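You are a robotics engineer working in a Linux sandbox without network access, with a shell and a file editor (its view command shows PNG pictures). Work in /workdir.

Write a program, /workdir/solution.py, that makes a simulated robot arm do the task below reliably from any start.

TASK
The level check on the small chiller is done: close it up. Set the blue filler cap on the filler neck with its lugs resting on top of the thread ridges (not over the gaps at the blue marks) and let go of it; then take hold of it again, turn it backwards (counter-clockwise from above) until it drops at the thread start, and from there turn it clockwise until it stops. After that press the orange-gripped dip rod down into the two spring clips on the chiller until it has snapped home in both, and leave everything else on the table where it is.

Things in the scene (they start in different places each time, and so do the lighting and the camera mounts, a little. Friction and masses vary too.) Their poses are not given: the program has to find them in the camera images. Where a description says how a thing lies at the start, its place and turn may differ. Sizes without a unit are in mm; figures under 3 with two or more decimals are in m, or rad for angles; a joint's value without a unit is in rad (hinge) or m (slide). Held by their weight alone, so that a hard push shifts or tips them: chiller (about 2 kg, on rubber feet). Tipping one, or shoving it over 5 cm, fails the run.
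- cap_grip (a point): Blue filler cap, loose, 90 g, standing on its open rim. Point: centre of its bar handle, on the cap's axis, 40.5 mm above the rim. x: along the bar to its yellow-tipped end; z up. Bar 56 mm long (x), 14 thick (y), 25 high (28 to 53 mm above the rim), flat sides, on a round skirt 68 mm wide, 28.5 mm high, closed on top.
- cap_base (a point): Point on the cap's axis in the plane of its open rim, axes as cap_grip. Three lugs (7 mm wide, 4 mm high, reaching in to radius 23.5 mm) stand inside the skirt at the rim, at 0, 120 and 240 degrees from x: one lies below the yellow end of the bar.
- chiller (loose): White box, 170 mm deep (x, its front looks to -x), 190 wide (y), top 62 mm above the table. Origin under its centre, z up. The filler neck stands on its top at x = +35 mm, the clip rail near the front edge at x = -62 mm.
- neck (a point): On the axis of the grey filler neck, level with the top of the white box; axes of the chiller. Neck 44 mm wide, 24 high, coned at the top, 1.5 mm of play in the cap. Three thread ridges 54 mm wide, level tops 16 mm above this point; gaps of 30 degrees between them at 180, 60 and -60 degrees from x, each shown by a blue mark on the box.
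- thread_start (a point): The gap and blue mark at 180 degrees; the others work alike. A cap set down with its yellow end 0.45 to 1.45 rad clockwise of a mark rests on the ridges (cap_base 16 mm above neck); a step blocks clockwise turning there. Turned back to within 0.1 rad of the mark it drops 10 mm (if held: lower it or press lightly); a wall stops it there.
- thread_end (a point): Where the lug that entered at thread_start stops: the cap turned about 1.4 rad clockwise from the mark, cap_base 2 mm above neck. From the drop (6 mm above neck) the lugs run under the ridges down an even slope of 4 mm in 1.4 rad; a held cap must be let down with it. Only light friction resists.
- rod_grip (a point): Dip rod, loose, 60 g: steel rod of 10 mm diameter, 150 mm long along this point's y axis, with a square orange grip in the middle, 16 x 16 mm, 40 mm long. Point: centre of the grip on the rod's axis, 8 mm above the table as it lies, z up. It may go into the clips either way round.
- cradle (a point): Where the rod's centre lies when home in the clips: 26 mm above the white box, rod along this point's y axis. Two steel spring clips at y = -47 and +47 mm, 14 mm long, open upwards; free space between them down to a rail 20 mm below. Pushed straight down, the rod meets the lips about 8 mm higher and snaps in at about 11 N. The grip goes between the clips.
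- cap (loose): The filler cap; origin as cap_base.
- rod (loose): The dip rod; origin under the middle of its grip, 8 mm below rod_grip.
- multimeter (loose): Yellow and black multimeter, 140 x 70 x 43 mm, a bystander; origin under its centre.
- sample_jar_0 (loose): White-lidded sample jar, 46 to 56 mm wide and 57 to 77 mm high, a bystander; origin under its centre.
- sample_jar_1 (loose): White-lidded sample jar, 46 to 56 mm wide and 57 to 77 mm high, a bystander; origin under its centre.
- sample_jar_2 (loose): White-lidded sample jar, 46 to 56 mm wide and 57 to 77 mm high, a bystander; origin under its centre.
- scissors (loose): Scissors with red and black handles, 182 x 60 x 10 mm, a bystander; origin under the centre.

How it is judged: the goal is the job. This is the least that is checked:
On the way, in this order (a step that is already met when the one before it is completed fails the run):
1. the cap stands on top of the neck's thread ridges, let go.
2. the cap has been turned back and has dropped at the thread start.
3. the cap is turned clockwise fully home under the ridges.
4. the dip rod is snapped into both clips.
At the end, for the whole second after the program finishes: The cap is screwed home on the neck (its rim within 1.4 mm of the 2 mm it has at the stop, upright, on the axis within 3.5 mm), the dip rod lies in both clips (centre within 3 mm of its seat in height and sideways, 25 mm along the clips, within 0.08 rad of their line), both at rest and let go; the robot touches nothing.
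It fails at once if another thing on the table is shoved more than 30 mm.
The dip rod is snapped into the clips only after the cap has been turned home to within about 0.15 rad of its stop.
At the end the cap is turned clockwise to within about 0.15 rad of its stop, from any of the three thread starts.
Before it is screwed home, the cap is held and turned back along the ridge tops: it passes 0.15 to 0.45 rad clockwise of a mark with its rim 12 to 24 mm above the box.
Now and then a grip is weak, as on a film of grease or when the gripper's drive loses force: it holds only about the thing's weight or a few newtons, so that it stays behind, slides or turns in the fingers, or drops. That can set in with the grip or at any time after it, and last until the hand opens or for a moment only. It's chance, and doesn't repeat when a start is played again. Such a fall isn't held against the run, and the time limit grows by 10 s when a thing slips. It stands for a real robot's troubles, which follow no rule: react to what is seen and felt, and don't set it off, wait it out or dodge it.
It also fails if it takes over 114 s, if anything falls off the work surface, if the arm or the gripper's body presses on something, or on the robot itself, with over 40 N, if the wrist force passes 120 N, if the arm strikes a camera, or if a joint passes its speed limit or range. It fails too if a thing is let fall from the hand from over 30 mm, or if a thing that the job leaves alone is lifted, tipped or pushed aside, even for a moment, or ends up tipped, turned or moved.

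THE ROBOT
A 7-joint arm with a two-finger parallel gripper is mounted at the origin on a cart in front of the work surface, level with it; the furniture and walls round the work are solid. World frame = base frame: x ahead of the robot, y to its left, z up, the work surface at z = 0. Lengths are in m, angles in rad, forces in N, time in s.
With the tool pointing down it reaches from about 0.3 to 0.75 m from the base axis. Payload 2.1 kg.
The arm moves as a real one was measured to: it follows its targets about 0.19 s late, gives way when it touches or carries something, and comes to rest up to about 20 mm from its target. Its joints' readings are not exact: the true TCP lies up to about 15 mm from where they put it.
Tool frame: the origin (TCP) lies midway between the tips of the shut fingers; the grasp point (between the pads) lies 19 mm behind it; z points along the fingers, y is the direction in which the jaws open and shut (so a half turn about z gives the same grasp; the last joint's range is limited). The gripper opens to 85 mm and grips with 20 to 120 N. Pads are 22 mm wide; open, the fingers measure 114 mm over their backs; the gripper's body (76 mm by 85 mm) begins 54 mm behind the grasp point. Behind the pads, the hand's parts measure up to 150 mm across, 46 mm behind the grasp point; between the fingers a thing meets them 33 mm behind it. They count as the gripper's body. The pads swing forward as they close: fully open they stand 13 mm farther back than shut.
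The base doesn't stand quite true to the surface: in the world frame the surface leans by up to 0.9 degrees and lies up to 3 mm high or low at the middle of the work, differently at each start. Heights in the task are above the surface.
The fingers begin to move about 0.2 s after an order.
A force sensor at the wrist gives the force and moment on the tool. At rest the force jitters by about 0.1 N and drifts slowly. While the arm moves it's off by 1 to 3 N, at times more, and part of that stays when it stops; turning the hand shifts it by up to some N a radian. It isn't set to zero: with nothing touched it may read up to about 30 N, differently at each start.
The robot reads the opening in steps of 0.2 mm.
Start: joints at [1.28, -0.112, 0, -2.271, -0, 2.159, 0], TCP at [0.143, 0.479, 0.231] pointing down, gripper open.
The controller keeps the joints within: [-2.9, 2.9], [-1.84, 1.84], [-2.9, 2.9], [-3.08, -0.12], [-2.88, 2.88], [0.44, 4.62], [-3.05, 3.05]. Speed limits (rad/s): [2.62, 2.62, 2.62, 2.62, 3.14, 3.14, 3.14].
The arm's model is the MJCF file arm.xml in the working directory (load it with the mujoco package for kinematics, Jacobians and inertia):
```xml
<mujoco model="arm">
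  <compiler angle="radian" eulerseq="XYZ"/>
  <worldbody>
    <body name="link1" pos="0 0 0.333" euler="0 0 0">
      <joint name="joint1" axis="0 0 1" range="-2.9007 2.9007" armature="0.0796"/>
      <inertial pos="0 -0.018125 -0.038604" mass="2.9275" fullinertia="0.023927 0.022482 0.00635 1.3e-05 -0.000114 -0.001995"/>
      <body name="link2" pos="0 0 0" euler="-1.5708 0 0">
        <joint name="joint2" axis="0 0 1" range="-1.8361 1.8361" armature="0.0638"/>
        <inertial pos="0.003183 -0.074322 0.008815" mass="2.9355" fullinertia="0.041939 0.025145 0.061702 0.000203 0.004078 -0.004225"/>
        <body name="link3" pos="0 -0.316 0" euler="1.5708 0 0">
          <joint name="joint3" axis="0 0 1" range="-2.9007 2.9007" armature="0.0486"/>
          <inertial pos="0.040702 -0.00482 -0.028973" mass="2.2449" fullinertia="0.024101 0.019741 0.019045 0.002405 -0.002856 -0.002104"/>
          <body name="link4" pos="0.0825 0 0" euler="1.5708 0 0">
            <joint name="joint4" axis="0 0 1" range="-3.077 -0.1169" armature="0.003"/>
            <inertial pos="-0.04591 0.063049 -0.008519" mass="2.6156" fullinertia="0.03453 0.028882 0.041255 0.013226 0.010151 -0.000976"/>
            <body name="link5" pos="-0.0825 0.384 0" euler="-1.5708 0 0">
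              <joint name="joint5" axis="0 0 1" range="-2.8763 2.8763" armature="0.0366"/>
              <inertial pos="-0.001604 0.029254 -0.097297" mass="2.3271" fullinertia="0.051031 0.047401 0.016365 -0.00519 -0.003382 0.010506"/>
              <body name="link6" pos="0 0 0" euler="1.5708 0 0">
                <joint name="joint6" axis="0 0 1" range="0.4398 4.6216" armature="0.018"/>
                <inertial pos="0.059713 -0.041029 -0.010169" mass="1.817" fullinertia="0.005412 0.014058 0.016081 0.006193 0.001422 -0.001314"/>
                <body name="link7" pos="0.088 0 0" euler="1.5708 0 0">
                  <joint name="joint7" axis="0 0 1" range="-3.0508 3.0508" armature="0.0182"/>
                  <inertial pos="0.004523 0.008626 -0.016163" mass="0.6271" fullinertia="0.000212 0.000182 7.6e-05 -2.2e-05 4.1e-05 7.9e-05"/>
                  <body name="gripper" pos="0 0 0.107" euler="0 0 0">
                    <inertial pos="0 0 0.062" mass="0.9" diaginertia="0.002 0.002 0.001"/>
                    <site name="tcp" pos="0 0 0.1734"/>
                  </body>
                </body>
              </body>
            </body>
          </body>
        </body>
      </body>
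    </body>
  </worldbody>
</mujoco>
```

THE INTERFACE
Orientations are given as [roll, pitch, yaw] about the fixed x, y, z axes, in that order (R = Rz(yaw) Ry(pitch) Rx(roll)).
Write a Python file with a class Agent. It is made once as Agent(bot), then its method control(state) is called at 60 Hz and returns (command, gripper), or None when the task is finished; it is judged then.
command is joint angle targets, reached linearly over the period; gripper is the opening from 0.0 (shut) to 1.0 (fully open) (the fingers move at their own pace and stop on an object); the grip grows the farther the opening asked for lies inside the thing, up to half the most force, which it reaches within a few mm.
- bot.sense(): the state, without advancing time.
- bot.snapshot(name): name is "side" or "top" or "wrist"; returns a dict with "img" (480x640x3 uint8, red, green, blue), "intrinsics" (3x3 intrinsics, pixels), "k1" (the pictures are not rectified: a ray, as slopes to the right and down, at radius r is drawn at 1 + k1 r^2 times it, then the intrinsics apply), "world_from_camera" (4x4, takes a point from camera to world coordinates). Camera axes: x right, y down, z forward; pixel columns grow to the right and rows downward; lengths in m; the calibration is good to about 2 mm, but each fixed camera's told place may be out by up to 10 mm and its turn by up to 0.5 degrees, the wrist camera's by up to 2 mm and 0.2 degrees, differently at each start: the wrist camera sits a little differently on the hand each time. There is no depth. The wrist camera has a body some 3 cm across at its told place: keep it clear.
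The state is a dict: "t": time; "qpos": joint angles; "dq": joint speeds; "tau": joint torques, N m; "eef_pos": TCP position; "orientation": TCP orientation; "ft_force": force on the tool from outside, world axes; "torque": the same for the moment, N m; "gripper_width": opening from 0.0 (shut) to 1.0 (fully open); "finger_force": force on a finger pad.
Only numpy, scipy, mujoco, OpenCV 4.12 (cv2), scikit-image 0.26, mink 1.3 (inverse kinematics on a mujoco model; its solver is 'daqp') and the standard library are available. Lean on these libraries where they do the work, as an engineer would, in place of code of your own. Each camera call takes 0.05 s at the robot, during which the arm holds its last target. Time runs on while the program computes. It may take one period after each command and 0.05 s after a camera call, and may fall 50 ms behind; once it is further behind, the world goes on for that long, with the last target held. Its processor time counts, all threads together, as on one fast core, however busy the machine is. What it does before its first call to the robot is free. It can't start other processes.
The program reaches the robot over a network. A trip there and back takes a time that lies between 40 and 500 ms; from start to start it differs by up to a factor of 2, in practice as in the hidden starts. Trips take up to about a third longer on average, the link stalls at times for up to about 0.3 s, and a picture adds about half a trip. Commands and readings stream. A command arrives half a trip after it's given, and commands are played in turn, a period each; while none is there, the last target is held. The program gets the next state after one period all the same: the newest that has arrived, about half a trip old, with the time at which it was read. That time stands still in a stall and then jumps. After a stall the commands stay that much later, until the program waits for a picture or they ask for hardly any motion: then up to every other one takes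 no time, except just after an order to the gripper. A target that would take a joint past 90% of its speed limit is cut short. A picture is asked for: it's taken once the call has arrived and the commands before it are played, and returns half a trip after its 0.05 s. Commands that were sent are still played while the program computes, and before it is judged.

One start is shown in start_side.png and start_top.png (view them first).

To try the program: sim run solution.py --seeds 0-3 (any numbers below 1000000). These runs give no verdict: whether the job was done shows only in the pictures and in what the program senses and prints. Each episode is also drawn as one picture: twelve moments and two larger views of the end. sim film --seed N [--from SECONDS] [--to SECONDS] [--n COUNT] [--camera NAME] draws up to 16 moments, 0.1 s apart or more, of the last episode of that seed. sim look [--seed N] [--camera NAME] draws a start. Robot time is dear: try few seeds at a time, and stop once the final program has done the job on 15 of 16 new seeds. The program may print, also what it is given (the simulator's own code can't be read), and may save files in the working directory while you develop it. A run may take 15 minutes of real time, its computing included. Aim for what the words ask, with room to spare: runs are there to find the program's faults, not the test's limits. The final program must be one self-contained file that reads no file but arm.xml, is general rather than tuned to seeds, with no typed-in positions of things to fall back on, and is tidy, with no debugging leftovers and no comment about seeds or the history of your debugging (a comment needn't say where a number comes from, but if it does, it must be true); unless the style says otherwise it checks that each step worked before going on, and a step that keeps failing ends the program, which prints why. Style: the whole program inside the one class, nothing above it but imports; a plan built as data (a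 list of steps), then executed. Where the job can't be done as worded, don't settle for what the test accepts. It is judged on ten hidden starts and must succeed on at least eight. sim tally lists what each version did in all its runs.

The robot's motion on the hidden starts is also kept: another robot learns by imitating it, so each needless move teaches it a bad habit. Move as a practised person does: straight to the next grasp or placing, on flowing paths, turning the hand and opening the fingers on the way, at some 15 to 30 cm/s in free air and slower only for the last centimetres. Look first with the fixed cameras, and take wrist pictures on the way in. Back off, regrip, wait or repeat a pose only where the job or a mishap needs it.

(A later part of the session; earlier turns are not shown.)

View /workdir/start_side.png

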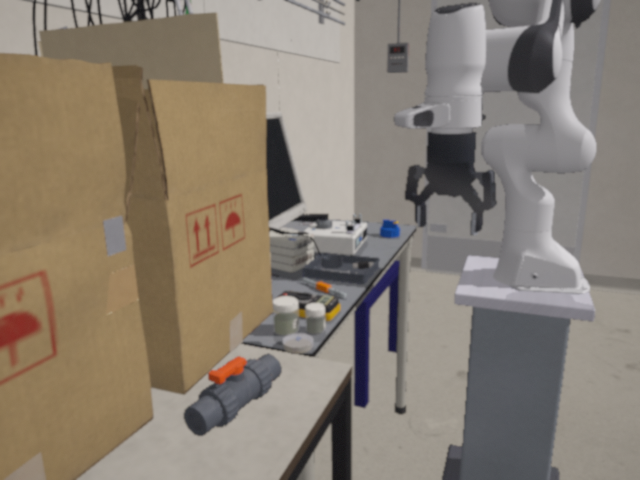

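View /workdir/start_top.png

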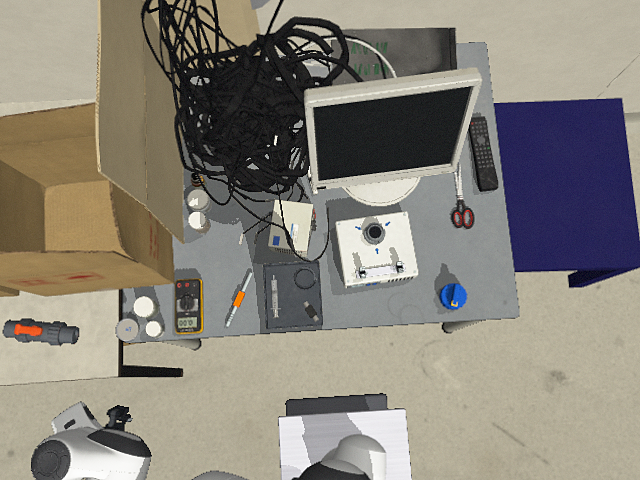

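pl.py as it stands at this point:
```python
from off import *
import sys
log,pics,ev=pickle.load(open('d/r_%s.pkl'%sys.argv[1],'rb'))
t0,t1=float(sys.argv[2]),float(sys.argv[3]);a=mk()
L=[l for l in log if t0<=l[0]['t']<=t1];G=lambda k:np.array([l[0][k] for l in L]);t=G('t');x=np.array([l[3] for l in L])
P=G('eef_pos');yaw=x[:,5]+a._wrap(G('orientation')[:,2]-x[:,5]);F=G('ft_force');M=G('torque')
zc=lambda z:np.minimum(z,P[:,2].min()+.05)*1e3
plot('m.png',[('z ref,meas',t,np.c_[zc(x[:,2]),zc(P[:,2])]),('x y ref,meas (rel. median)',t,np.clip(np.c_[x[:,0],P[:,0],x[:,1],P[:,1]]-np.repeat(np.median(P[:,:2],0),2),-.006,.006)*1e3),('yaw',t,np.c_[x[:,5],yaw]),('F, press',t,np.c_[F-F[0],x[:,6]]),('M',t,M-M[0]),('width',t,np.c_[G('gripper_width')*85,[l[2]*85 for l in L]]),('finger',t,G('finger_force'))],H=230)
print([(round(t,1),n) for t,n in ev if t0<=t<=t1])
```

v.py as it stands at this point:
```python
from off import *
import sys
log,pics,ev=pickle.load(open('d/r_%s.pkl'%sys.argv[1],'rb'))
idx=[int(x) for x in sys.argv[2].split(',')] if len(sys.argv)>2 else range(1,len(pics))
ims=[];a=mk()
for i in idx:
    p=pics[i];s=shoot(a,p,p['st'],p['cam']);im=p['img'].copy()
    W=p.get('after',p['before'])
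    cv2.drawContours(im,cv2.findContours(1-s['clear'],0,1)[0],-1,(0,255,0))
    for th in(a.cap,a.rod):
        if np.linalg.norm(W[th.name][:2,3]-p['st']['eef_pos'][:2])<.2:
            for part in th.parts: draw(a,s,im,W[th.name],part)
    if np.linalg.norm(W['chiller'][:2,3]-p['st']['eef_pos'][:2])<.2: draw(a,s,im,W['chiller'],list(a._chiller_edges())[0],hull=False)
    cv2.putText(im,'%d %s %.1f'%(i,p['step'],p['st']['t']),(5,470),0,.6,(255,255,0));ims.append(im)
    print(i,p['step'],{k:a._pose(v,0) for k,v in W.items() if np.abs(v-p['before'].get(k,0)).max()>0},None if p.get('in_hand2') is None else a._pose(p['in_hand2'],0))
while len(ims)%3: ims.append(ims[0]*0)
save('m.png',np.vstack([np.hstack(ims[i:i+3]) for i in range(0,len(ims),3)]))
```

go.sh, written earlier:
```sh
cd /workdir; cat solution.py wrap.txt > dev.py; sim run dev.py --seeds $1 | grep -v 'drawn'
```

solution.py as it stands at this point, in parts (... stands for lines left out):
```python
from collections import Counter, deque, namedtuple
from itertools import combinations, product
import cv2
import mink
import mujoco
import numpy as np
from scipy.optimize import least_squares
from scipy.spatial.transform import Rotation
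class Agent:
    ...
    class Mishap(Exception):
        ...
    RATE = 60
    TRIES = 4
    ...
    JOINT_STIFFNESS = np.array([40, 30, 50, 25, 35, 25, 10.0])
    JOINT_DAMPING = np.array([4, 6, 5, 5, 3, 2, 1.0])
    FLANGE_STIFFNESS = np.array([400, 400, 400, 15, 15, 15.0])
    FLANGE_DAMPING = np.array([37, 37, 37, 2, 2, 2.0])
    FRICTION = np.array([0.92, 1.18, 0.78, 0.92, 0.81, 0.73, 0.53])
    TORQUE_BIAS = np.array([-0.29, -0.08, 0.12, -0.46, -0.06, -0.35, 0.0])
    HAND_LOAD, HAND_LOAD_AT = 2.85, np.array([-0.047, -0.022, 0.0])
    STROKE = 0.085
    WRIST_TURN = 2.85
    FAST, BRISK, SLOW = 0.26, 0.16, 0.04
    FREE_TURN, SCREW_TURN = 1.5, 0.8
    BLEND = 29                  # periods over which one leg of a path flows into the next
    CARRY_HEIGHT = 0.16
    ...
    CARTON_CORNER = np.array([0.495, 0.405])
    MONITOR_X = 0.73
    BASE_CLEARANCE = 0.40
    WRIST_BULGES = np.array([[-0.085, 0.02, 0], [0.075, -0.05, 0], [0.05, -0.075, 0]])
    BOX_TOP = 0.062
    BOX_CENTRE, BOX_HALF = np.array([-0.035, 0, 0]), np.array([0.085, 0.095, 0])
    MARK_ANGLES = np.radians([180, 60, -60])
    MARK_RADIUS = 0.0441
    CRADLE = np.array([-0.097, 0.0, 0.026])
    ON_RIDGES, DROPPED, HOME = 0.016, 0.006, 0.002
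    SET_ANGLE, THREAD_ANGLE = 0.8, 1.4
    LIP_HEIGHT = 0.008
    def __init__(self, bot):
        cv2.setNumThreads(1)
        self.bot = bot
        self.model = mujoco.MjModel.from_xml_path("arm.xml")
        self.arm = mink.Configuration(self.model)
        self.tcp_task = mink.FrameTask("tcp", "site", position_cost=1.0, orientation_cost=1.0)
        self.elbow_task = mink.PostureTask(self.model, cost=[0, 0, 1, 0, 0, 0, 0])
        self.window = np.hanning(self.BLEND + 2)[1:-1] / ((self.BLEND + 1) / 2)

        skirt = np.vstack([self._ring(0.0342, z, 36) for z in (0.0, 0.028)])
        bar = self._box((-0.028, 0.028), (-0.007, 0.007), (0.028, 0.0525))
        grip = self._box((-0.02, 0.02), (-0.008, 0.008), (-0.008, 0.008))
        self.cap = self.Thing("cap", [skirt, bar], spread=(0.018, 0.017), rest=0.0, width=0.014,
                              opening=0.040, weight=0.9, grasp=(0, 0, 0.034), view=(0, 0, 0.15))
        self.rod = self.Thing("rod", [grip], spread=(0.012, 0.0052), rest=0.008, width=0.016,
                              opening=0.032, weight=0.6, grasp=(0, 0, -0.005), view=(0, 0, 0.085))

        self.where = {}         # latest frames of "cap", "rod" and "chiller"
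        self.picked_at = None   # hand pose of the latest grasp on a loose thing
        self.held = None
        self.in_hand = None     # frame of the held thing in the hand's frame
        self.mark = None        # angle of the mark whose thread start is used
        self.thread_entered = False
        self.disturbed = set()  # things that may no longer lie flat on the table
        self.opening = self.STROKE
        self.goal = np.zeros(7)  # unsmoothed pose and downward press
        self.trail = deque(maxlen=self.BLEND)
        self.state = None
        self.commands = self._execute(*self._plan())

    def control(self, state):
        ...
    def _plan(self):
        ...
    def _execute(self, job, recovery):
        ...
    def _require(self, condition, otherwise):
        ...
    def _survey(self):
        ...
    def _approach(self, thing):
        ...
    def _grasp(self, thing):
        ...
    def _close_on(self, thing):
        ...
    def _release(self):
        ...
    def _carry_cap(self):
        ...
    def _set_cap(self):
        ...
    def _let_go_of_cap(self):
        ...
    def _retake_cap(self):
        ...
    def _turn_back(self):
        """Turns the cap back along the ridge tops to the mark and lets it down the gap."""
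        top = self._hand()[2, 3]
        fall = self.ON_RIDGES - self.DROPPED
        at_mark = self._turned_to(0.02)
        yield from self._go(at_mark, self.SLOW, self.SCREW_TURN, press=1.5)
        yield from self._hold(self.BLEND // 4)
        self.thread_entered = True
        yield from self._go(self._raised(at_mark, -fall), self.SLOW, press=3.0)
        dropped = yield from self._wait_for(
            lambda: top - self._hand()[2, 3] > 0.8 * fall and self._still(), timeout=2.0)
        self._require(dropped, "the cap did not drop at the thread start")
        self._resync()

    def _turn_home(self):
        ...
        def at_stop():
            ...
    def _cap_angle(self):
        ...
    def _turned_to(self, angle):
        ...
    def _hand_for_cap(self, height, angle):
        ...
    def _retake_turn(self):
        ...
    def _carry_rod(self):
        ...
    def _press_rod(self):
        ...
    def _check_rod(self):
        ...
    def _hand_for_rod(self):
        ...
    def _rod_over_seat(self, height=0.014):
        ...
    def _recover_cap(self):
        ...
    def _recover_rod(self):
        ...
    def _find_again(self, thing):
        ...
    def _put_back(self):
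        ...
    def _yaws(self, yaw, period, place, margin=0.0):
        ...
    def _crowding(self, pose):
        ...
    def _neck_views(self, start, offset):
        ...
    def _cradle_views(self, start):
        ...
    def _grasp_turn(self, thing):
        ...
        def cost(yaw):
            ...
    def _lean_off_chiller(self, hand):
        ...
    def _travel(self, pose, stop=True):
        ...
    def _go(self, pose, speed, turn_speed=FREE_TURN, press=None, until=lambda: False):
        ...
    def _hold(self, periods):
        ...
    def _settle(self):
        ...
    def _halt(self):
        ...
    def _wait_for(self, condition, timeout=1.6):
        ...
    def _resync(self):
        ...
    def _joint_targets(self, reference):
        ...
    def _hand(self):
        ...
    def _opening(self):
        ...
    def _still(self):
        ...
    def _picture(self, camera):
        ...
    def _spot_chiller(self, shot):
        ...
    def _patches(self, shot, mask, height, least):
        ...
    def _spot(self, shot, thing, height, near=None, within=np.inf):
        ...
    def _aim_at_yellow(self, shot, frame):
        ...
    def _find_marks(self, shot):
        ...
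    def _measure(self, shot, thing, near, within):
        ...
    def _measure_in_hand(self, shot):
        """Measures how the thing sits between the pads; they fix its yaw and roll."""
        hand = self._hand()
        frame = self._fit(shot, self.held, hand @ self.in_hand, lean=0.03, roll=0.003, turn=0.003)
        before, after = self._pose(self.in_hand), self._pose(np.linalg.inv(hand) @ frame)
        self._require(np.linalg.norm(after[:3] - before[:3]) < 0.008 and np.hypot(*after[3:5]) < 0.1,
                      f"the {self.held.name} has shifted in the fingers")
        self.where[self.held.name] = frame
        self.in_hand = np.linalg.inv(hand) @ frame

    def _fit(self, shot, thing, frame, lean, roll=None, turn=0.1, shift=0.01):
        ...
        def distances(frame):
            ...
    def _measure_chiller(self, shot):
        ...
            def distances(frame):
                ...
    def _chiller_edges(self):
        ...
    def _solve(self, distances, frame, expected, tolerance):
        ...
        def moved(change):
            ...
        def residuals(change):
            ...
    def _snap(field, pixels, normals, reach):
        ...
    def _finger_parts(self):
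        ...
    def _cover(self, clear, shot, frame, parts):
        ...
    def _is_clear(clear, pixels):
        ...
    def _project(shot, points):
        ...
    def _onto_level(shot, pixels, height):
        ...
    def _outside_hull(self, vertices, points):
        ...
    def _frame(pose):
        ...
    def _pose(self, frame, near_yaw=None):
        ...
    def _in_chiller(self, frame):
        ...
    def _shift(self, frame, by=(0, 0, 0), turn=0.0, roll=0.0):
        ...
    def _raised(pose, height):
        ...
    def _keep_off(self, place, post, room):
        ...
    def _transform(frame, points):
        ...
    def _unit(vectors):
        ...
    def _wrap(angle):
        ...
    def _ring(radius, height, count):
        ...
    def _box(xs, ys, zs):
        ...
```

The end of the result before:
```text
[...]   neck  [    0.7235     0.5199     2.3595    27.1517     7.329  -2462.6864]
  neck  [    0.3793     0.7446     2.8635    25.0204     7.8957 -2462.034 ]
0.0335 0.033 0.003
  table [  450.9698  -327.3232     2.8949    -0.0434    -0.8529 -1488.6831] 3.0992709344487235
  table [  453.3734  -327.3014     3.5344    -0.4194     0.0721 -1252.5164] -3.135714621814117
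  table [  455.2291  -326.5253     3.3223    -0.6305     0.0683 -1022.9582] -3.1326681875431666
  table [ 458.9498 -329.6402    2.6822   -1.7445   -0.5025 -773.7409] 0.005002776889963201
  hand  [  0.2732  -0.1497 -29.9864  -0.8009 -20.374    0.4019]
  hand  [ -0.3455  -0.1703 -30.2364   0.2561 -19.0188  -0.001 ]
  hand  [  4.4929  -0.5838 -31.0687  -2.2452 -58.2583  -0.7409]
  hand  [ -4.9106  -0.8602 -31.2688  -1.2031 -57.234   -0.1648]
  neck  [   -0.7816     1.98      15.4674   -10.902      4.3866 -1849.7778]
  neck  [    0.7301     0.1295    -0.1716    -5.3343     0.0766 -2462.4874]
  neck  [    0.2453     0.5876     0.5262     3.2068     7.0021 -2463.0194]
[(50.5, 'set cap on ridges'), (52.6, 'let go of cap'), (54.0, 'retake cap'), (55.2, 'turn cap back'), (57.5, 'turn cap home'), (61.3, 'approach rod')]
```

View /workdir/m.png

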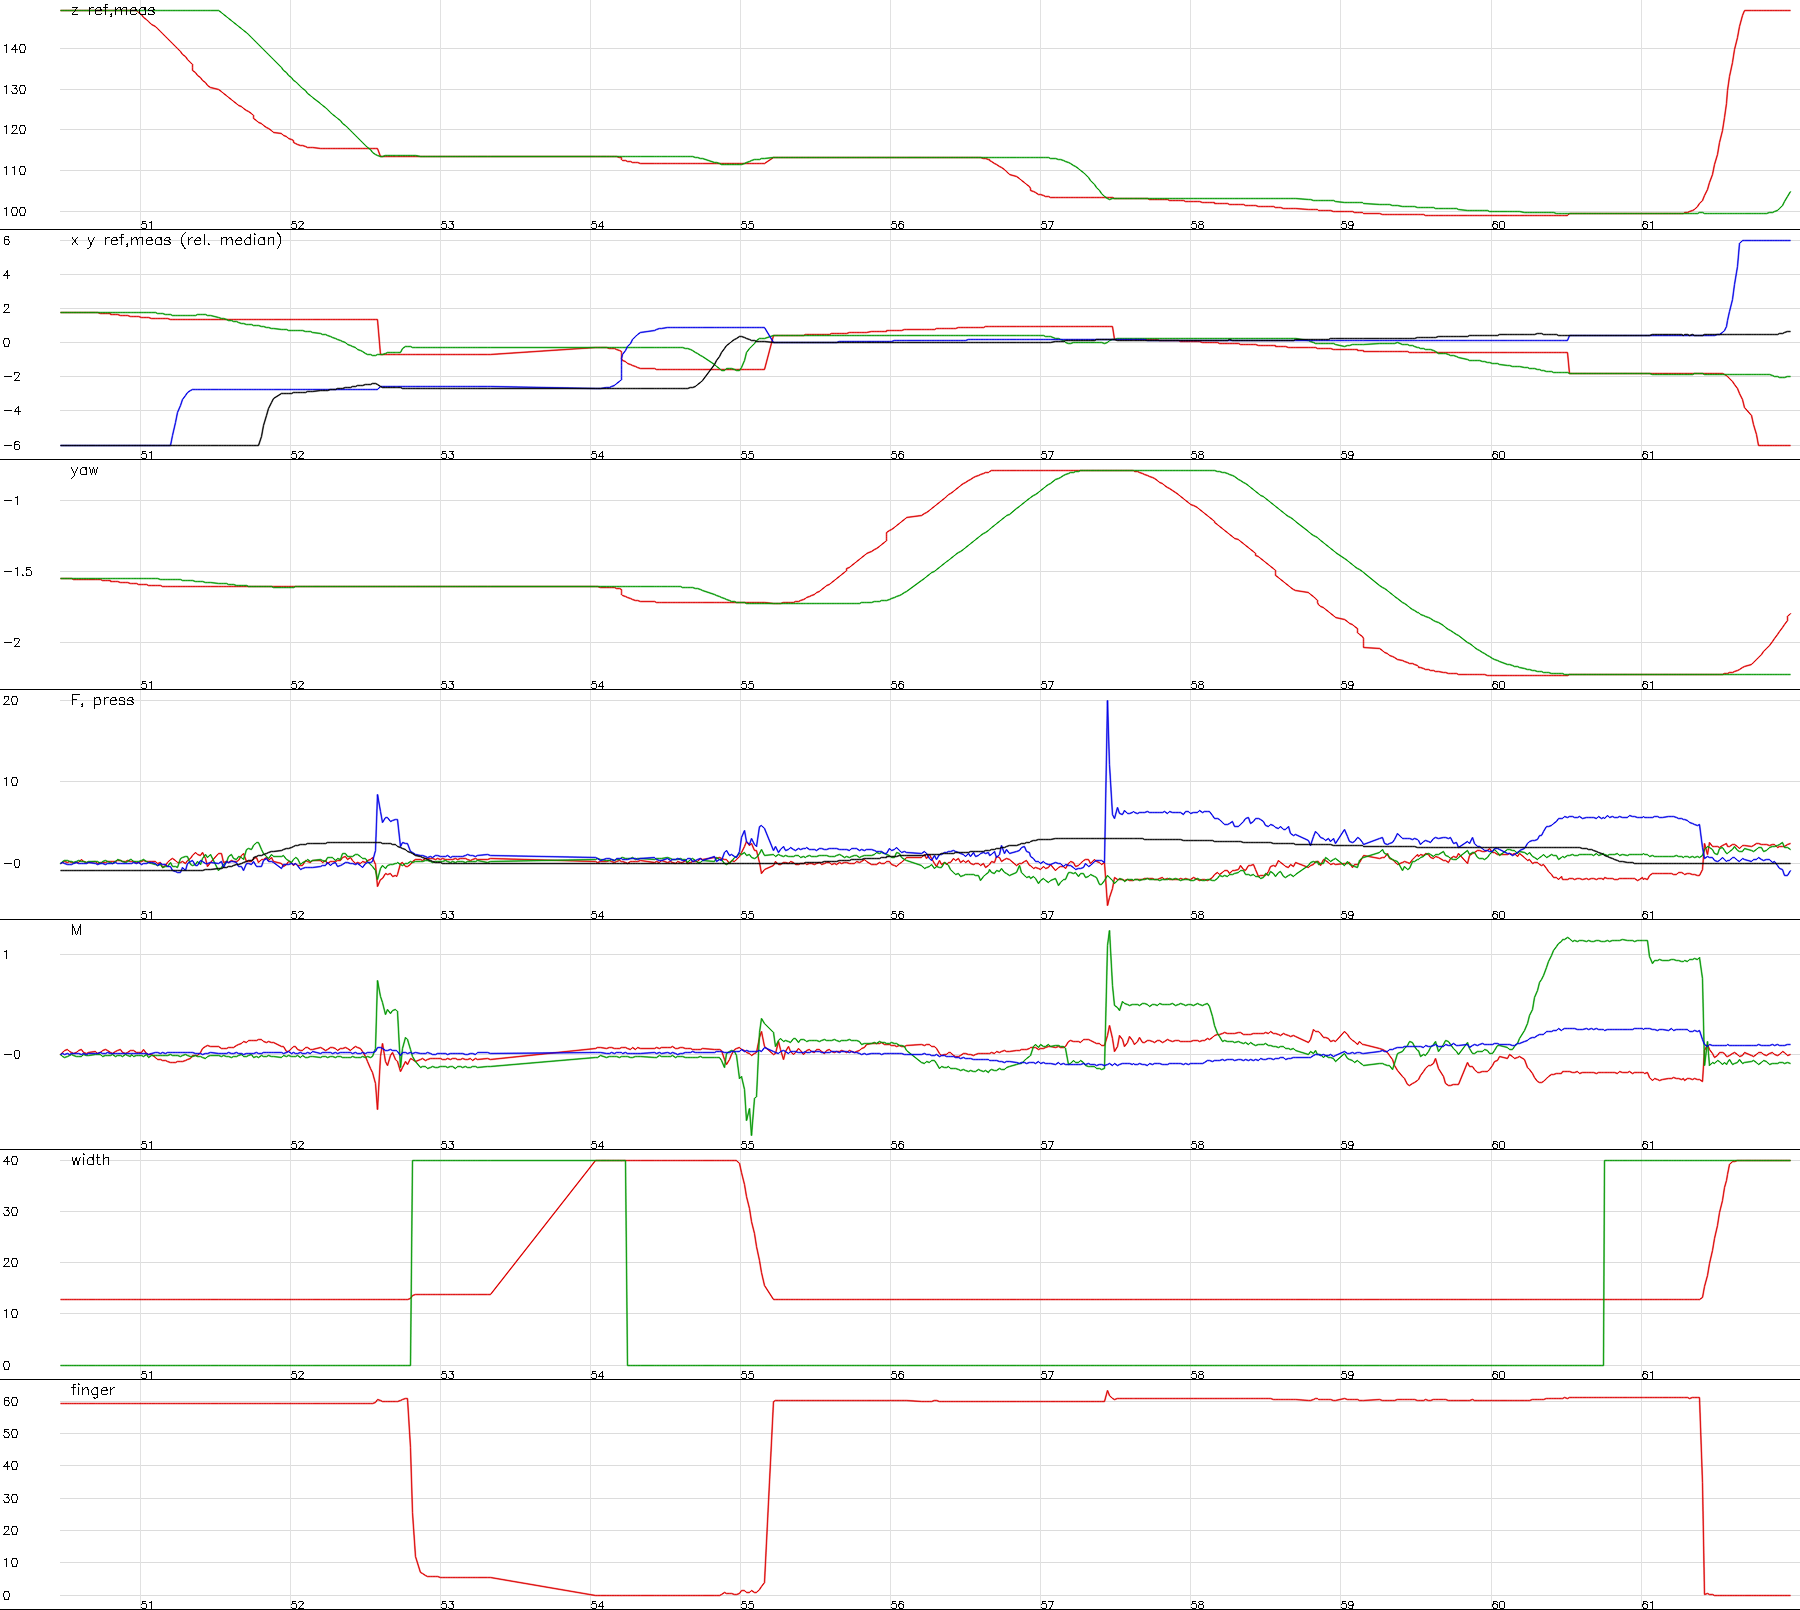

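```bash
cd /workdir; python - <<'E'
s=open('solution.py').read()
def rep(a,b):
    global s
    assert a in s,a
    s=s.replace(a,b)
rep("        skirt = np.vstack([self._ring(0.0342, z, 36) for z in (0.0, 0.028)])","        skirt = np.vstack([self._ring(0.0327, z, 48) for z in (0.0, 0.028)])  # between its ribs")
rep("hand @ self.in_hand, lean=0.03,","hand @ self.in_hand, lean=0.005,")
rep("self._raised(at_mark, -fall), self.SLOW, press=3.0)","self._raised(at_mark, -fall), 0.025, press=2.0)")
open('solution.py','w').write(s)
E
sh go.sh 2-3
```

```text
seed 2: ran (45.28 s, 0.19 s of it while the program computed)
  peaks (forces smoothed over 0.04 s; joint_speed as a share of its limit): {'wrist_N': 20.69, 'joint_speed': 0.34}
  printed:
    30.2 s, check rod: the rod is not home in the clips
    35.5 s, carry rod: the outline seen does not fit the rod
    43.7 s: the cap is home and the rod is in its clips.
    log fa8e04b8 survey@0.0 approach_cap@0.5 grasp_cap@3.4 carry_cap@5.6 set_cap_on_ridges@8.7 let_go_of_cap@10.7 retake_cap@12.1 turn_cap_back@13.1 turn_cap_home@15.3 approach_rod@19.0 grasp_rod@21.7 carry_rod@23.7 press_rod@26.2 check_rod@28.6 find_rod@30.2 grasp_rod@32.0 carry_rod@33.9 find_rod@35.5 check_rod@42.2
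seed 3: ran (32.33 s, 0.17 s of it while the program computed)
  peaks (forces smoothed over 0.04 s; joint_speed as a share of its limit): {'wrist_N': 16.08, 'joint_speed': 0.29}
  printed:
    30.8 s: the cap is home and the rod is in its clips.
    log fb3f5ea5 survey@0.0 approach_cap@0.4 grasp_cap@5.0 carry_cap@7.0 set_cap_on_ridges@9.4 let_go_of_cap@11.3 retake_cap@12.6 turn_cap_back@13.5 turn_cap_home@15.6 approach_rod@19.3 grasp_rod@22.3 carry_rod@24.0 press_rod@27.2 check_rod@29.6
2 run
```

```bash
cd /workdir; python pl.py fa8e04b8 25 31; mv m.png m1.png; python v.py fb3f5ea5; mv m.png m2.png;  python v.py fa8e04b8
```

View /workdir/m1.png

View /workdir/m.png

```text
[(26.2, 'press rod'), (28.6, 'check rod'), (30.2, 'find rod')]
1 approach cap {'chiller': array([ 0.5272, -0.1638,  0.062 ,  0.    ,  0.    ,  0.06  ]), 'cap': array([ 0.4223, -0.3777, -0.0018, -0.0009, -0.0026,  2.8231]), 'rod': array([0.5288, 0.2767, 0.008 , 0.    , 0.    , 1.1436])} None
2 carry cap {'chiller': array([ 0.5325, -0.158 ,  0.0631, -0.0092, -0.0299,  0.0199]), 'cap': array([ 0.5879, -0.2182,  0.1253, -0.0112, -0.0073,  2.4016])} [-0.0001  0.0008 -0.0342 -0.0029 -0.0139 -3.1403]
3 let go of cap {'cap': array([ 0.5305, -0.1577,  0.0801, -0.0092, -0.0299,  2.359 ])} [-0.0001  0.0008 -0.0342 -0.0029 -0.0139 -3.1403]
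4 approach rod {'rod': array([ 0.5352,  0.2879,  0.0098, -0.0019, -0.003 ,  1.115 ])} [ 0.0001  0.     -0.0334  0.      0.     -3.1416]
5 carry rod {'chiller': array([ 0.5329, -0.1623,  0.0655, -0.0141, -0.0166,  0.0153]), 'rod': array([ 0.4354, -0.1616,  0.1627, -0.0007,  0.0007,  1.5933])} [ 0.0018  0.0005  0.0032  0.0008  0.0004 -3.141 ]
6 check rod {'chiller': array([ 0.5324, -0.1622,  0.0663, -0.0104, -0.0217,  0.0169]), 'rod': array([ 0.4336, -0.162 ,  0.0825, -0.014 , -0.03  ,  1.5941])} [ 0.0018  0.0005  0.0032  0.0008  0.0004 -3.141 ]
1 approach cap {'chiller': array([ 0.5741, -0.198 ,  0.062 ,  0.    ,  0.    ,  0.12  ]), 'cap': array([ 0.5219,  0.2469,  0.0053,  0.0025,  0.0001, -0.942 ]), 'rod': array([ 0.4128, -0.3835,  0.008 ,  0.    ,  0.    ,  1.284 ])} None
2 carry cap {'chiller': array([ 0.5709, -0.2044,  0.0643,  0.0035, -0.0147,  0.0903]), 'cap': array([ 0.5858, -0.1159,  0.1256,  0.0074, -0.0071, -1.7245])} [ 0.0005  0.001  -0.0343 -0.0065 -0.0065 -3.1379]
3 let go of cap {'cap': array([ 0.5708, -0.2043,  0.08  ,  0.0035, -0.0147, -1.7581])} [ 0.0005  0.001  -0.0343 -0.0065 -0.0065 -3.1379]
4 approach rod {'rod': array([ 0.4087, -0.3899,  0.0009, -0.0001, -0.0005,  1.2897])} [-0.0001  0.     -0.0342  0.      0.     -3.1416]
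5 carry rod {'chiller': array([ 0.5726, -0.2088,  0.0663, -0.0016, -0.012 ,  0.092 ]), 'rod': array([ 0.4724, -0.2128,  0.1627,  0.0013,  0.0018,  1.6676])} [0.0009 0.0011 0.0036 0.0004 0.0003 0.0013]
6 check rod {'chiller': array([ 0.5724, -0.2086,  0.0662, -0.0044, -0.0123,  0.0913]), 'rod': array([ 0.4757, -0.2153,  0.0816, -0.0131, -0.0208,  1.6605])} [0.0009 0.0011 0.0036 0.0004 0.0003 0.0013]
7 find rod {'rod': array([ 0.4758, -0.2143,  0.078 ,  0.1446,  0.0223,  1.678 ])} [0.0009 0.0011 0.0036 0.0004 0.0003 0.0013]
8 carry rod {} [0.0001 0.     0.0051 0.     0.     0.    ]
9 find rod {'rod': array([ 0.4736, -0.2157,  0.0885,  0.1906,  0.0204,  1.6669])} [0.0001 0.     0.0051 0.     0.     0.    ]
10 check rod {'chiller': array([ 0.5713, -0.2086,  0.0654, -0.0052, -0.0056,  0.09  ]), 'rod': array([ 0.4738, -0.2169,  0.0883,  0.1502,  0.0175,  1.6701])} [0.0001 0.     0.0051 0.     0.     0.    ]
```

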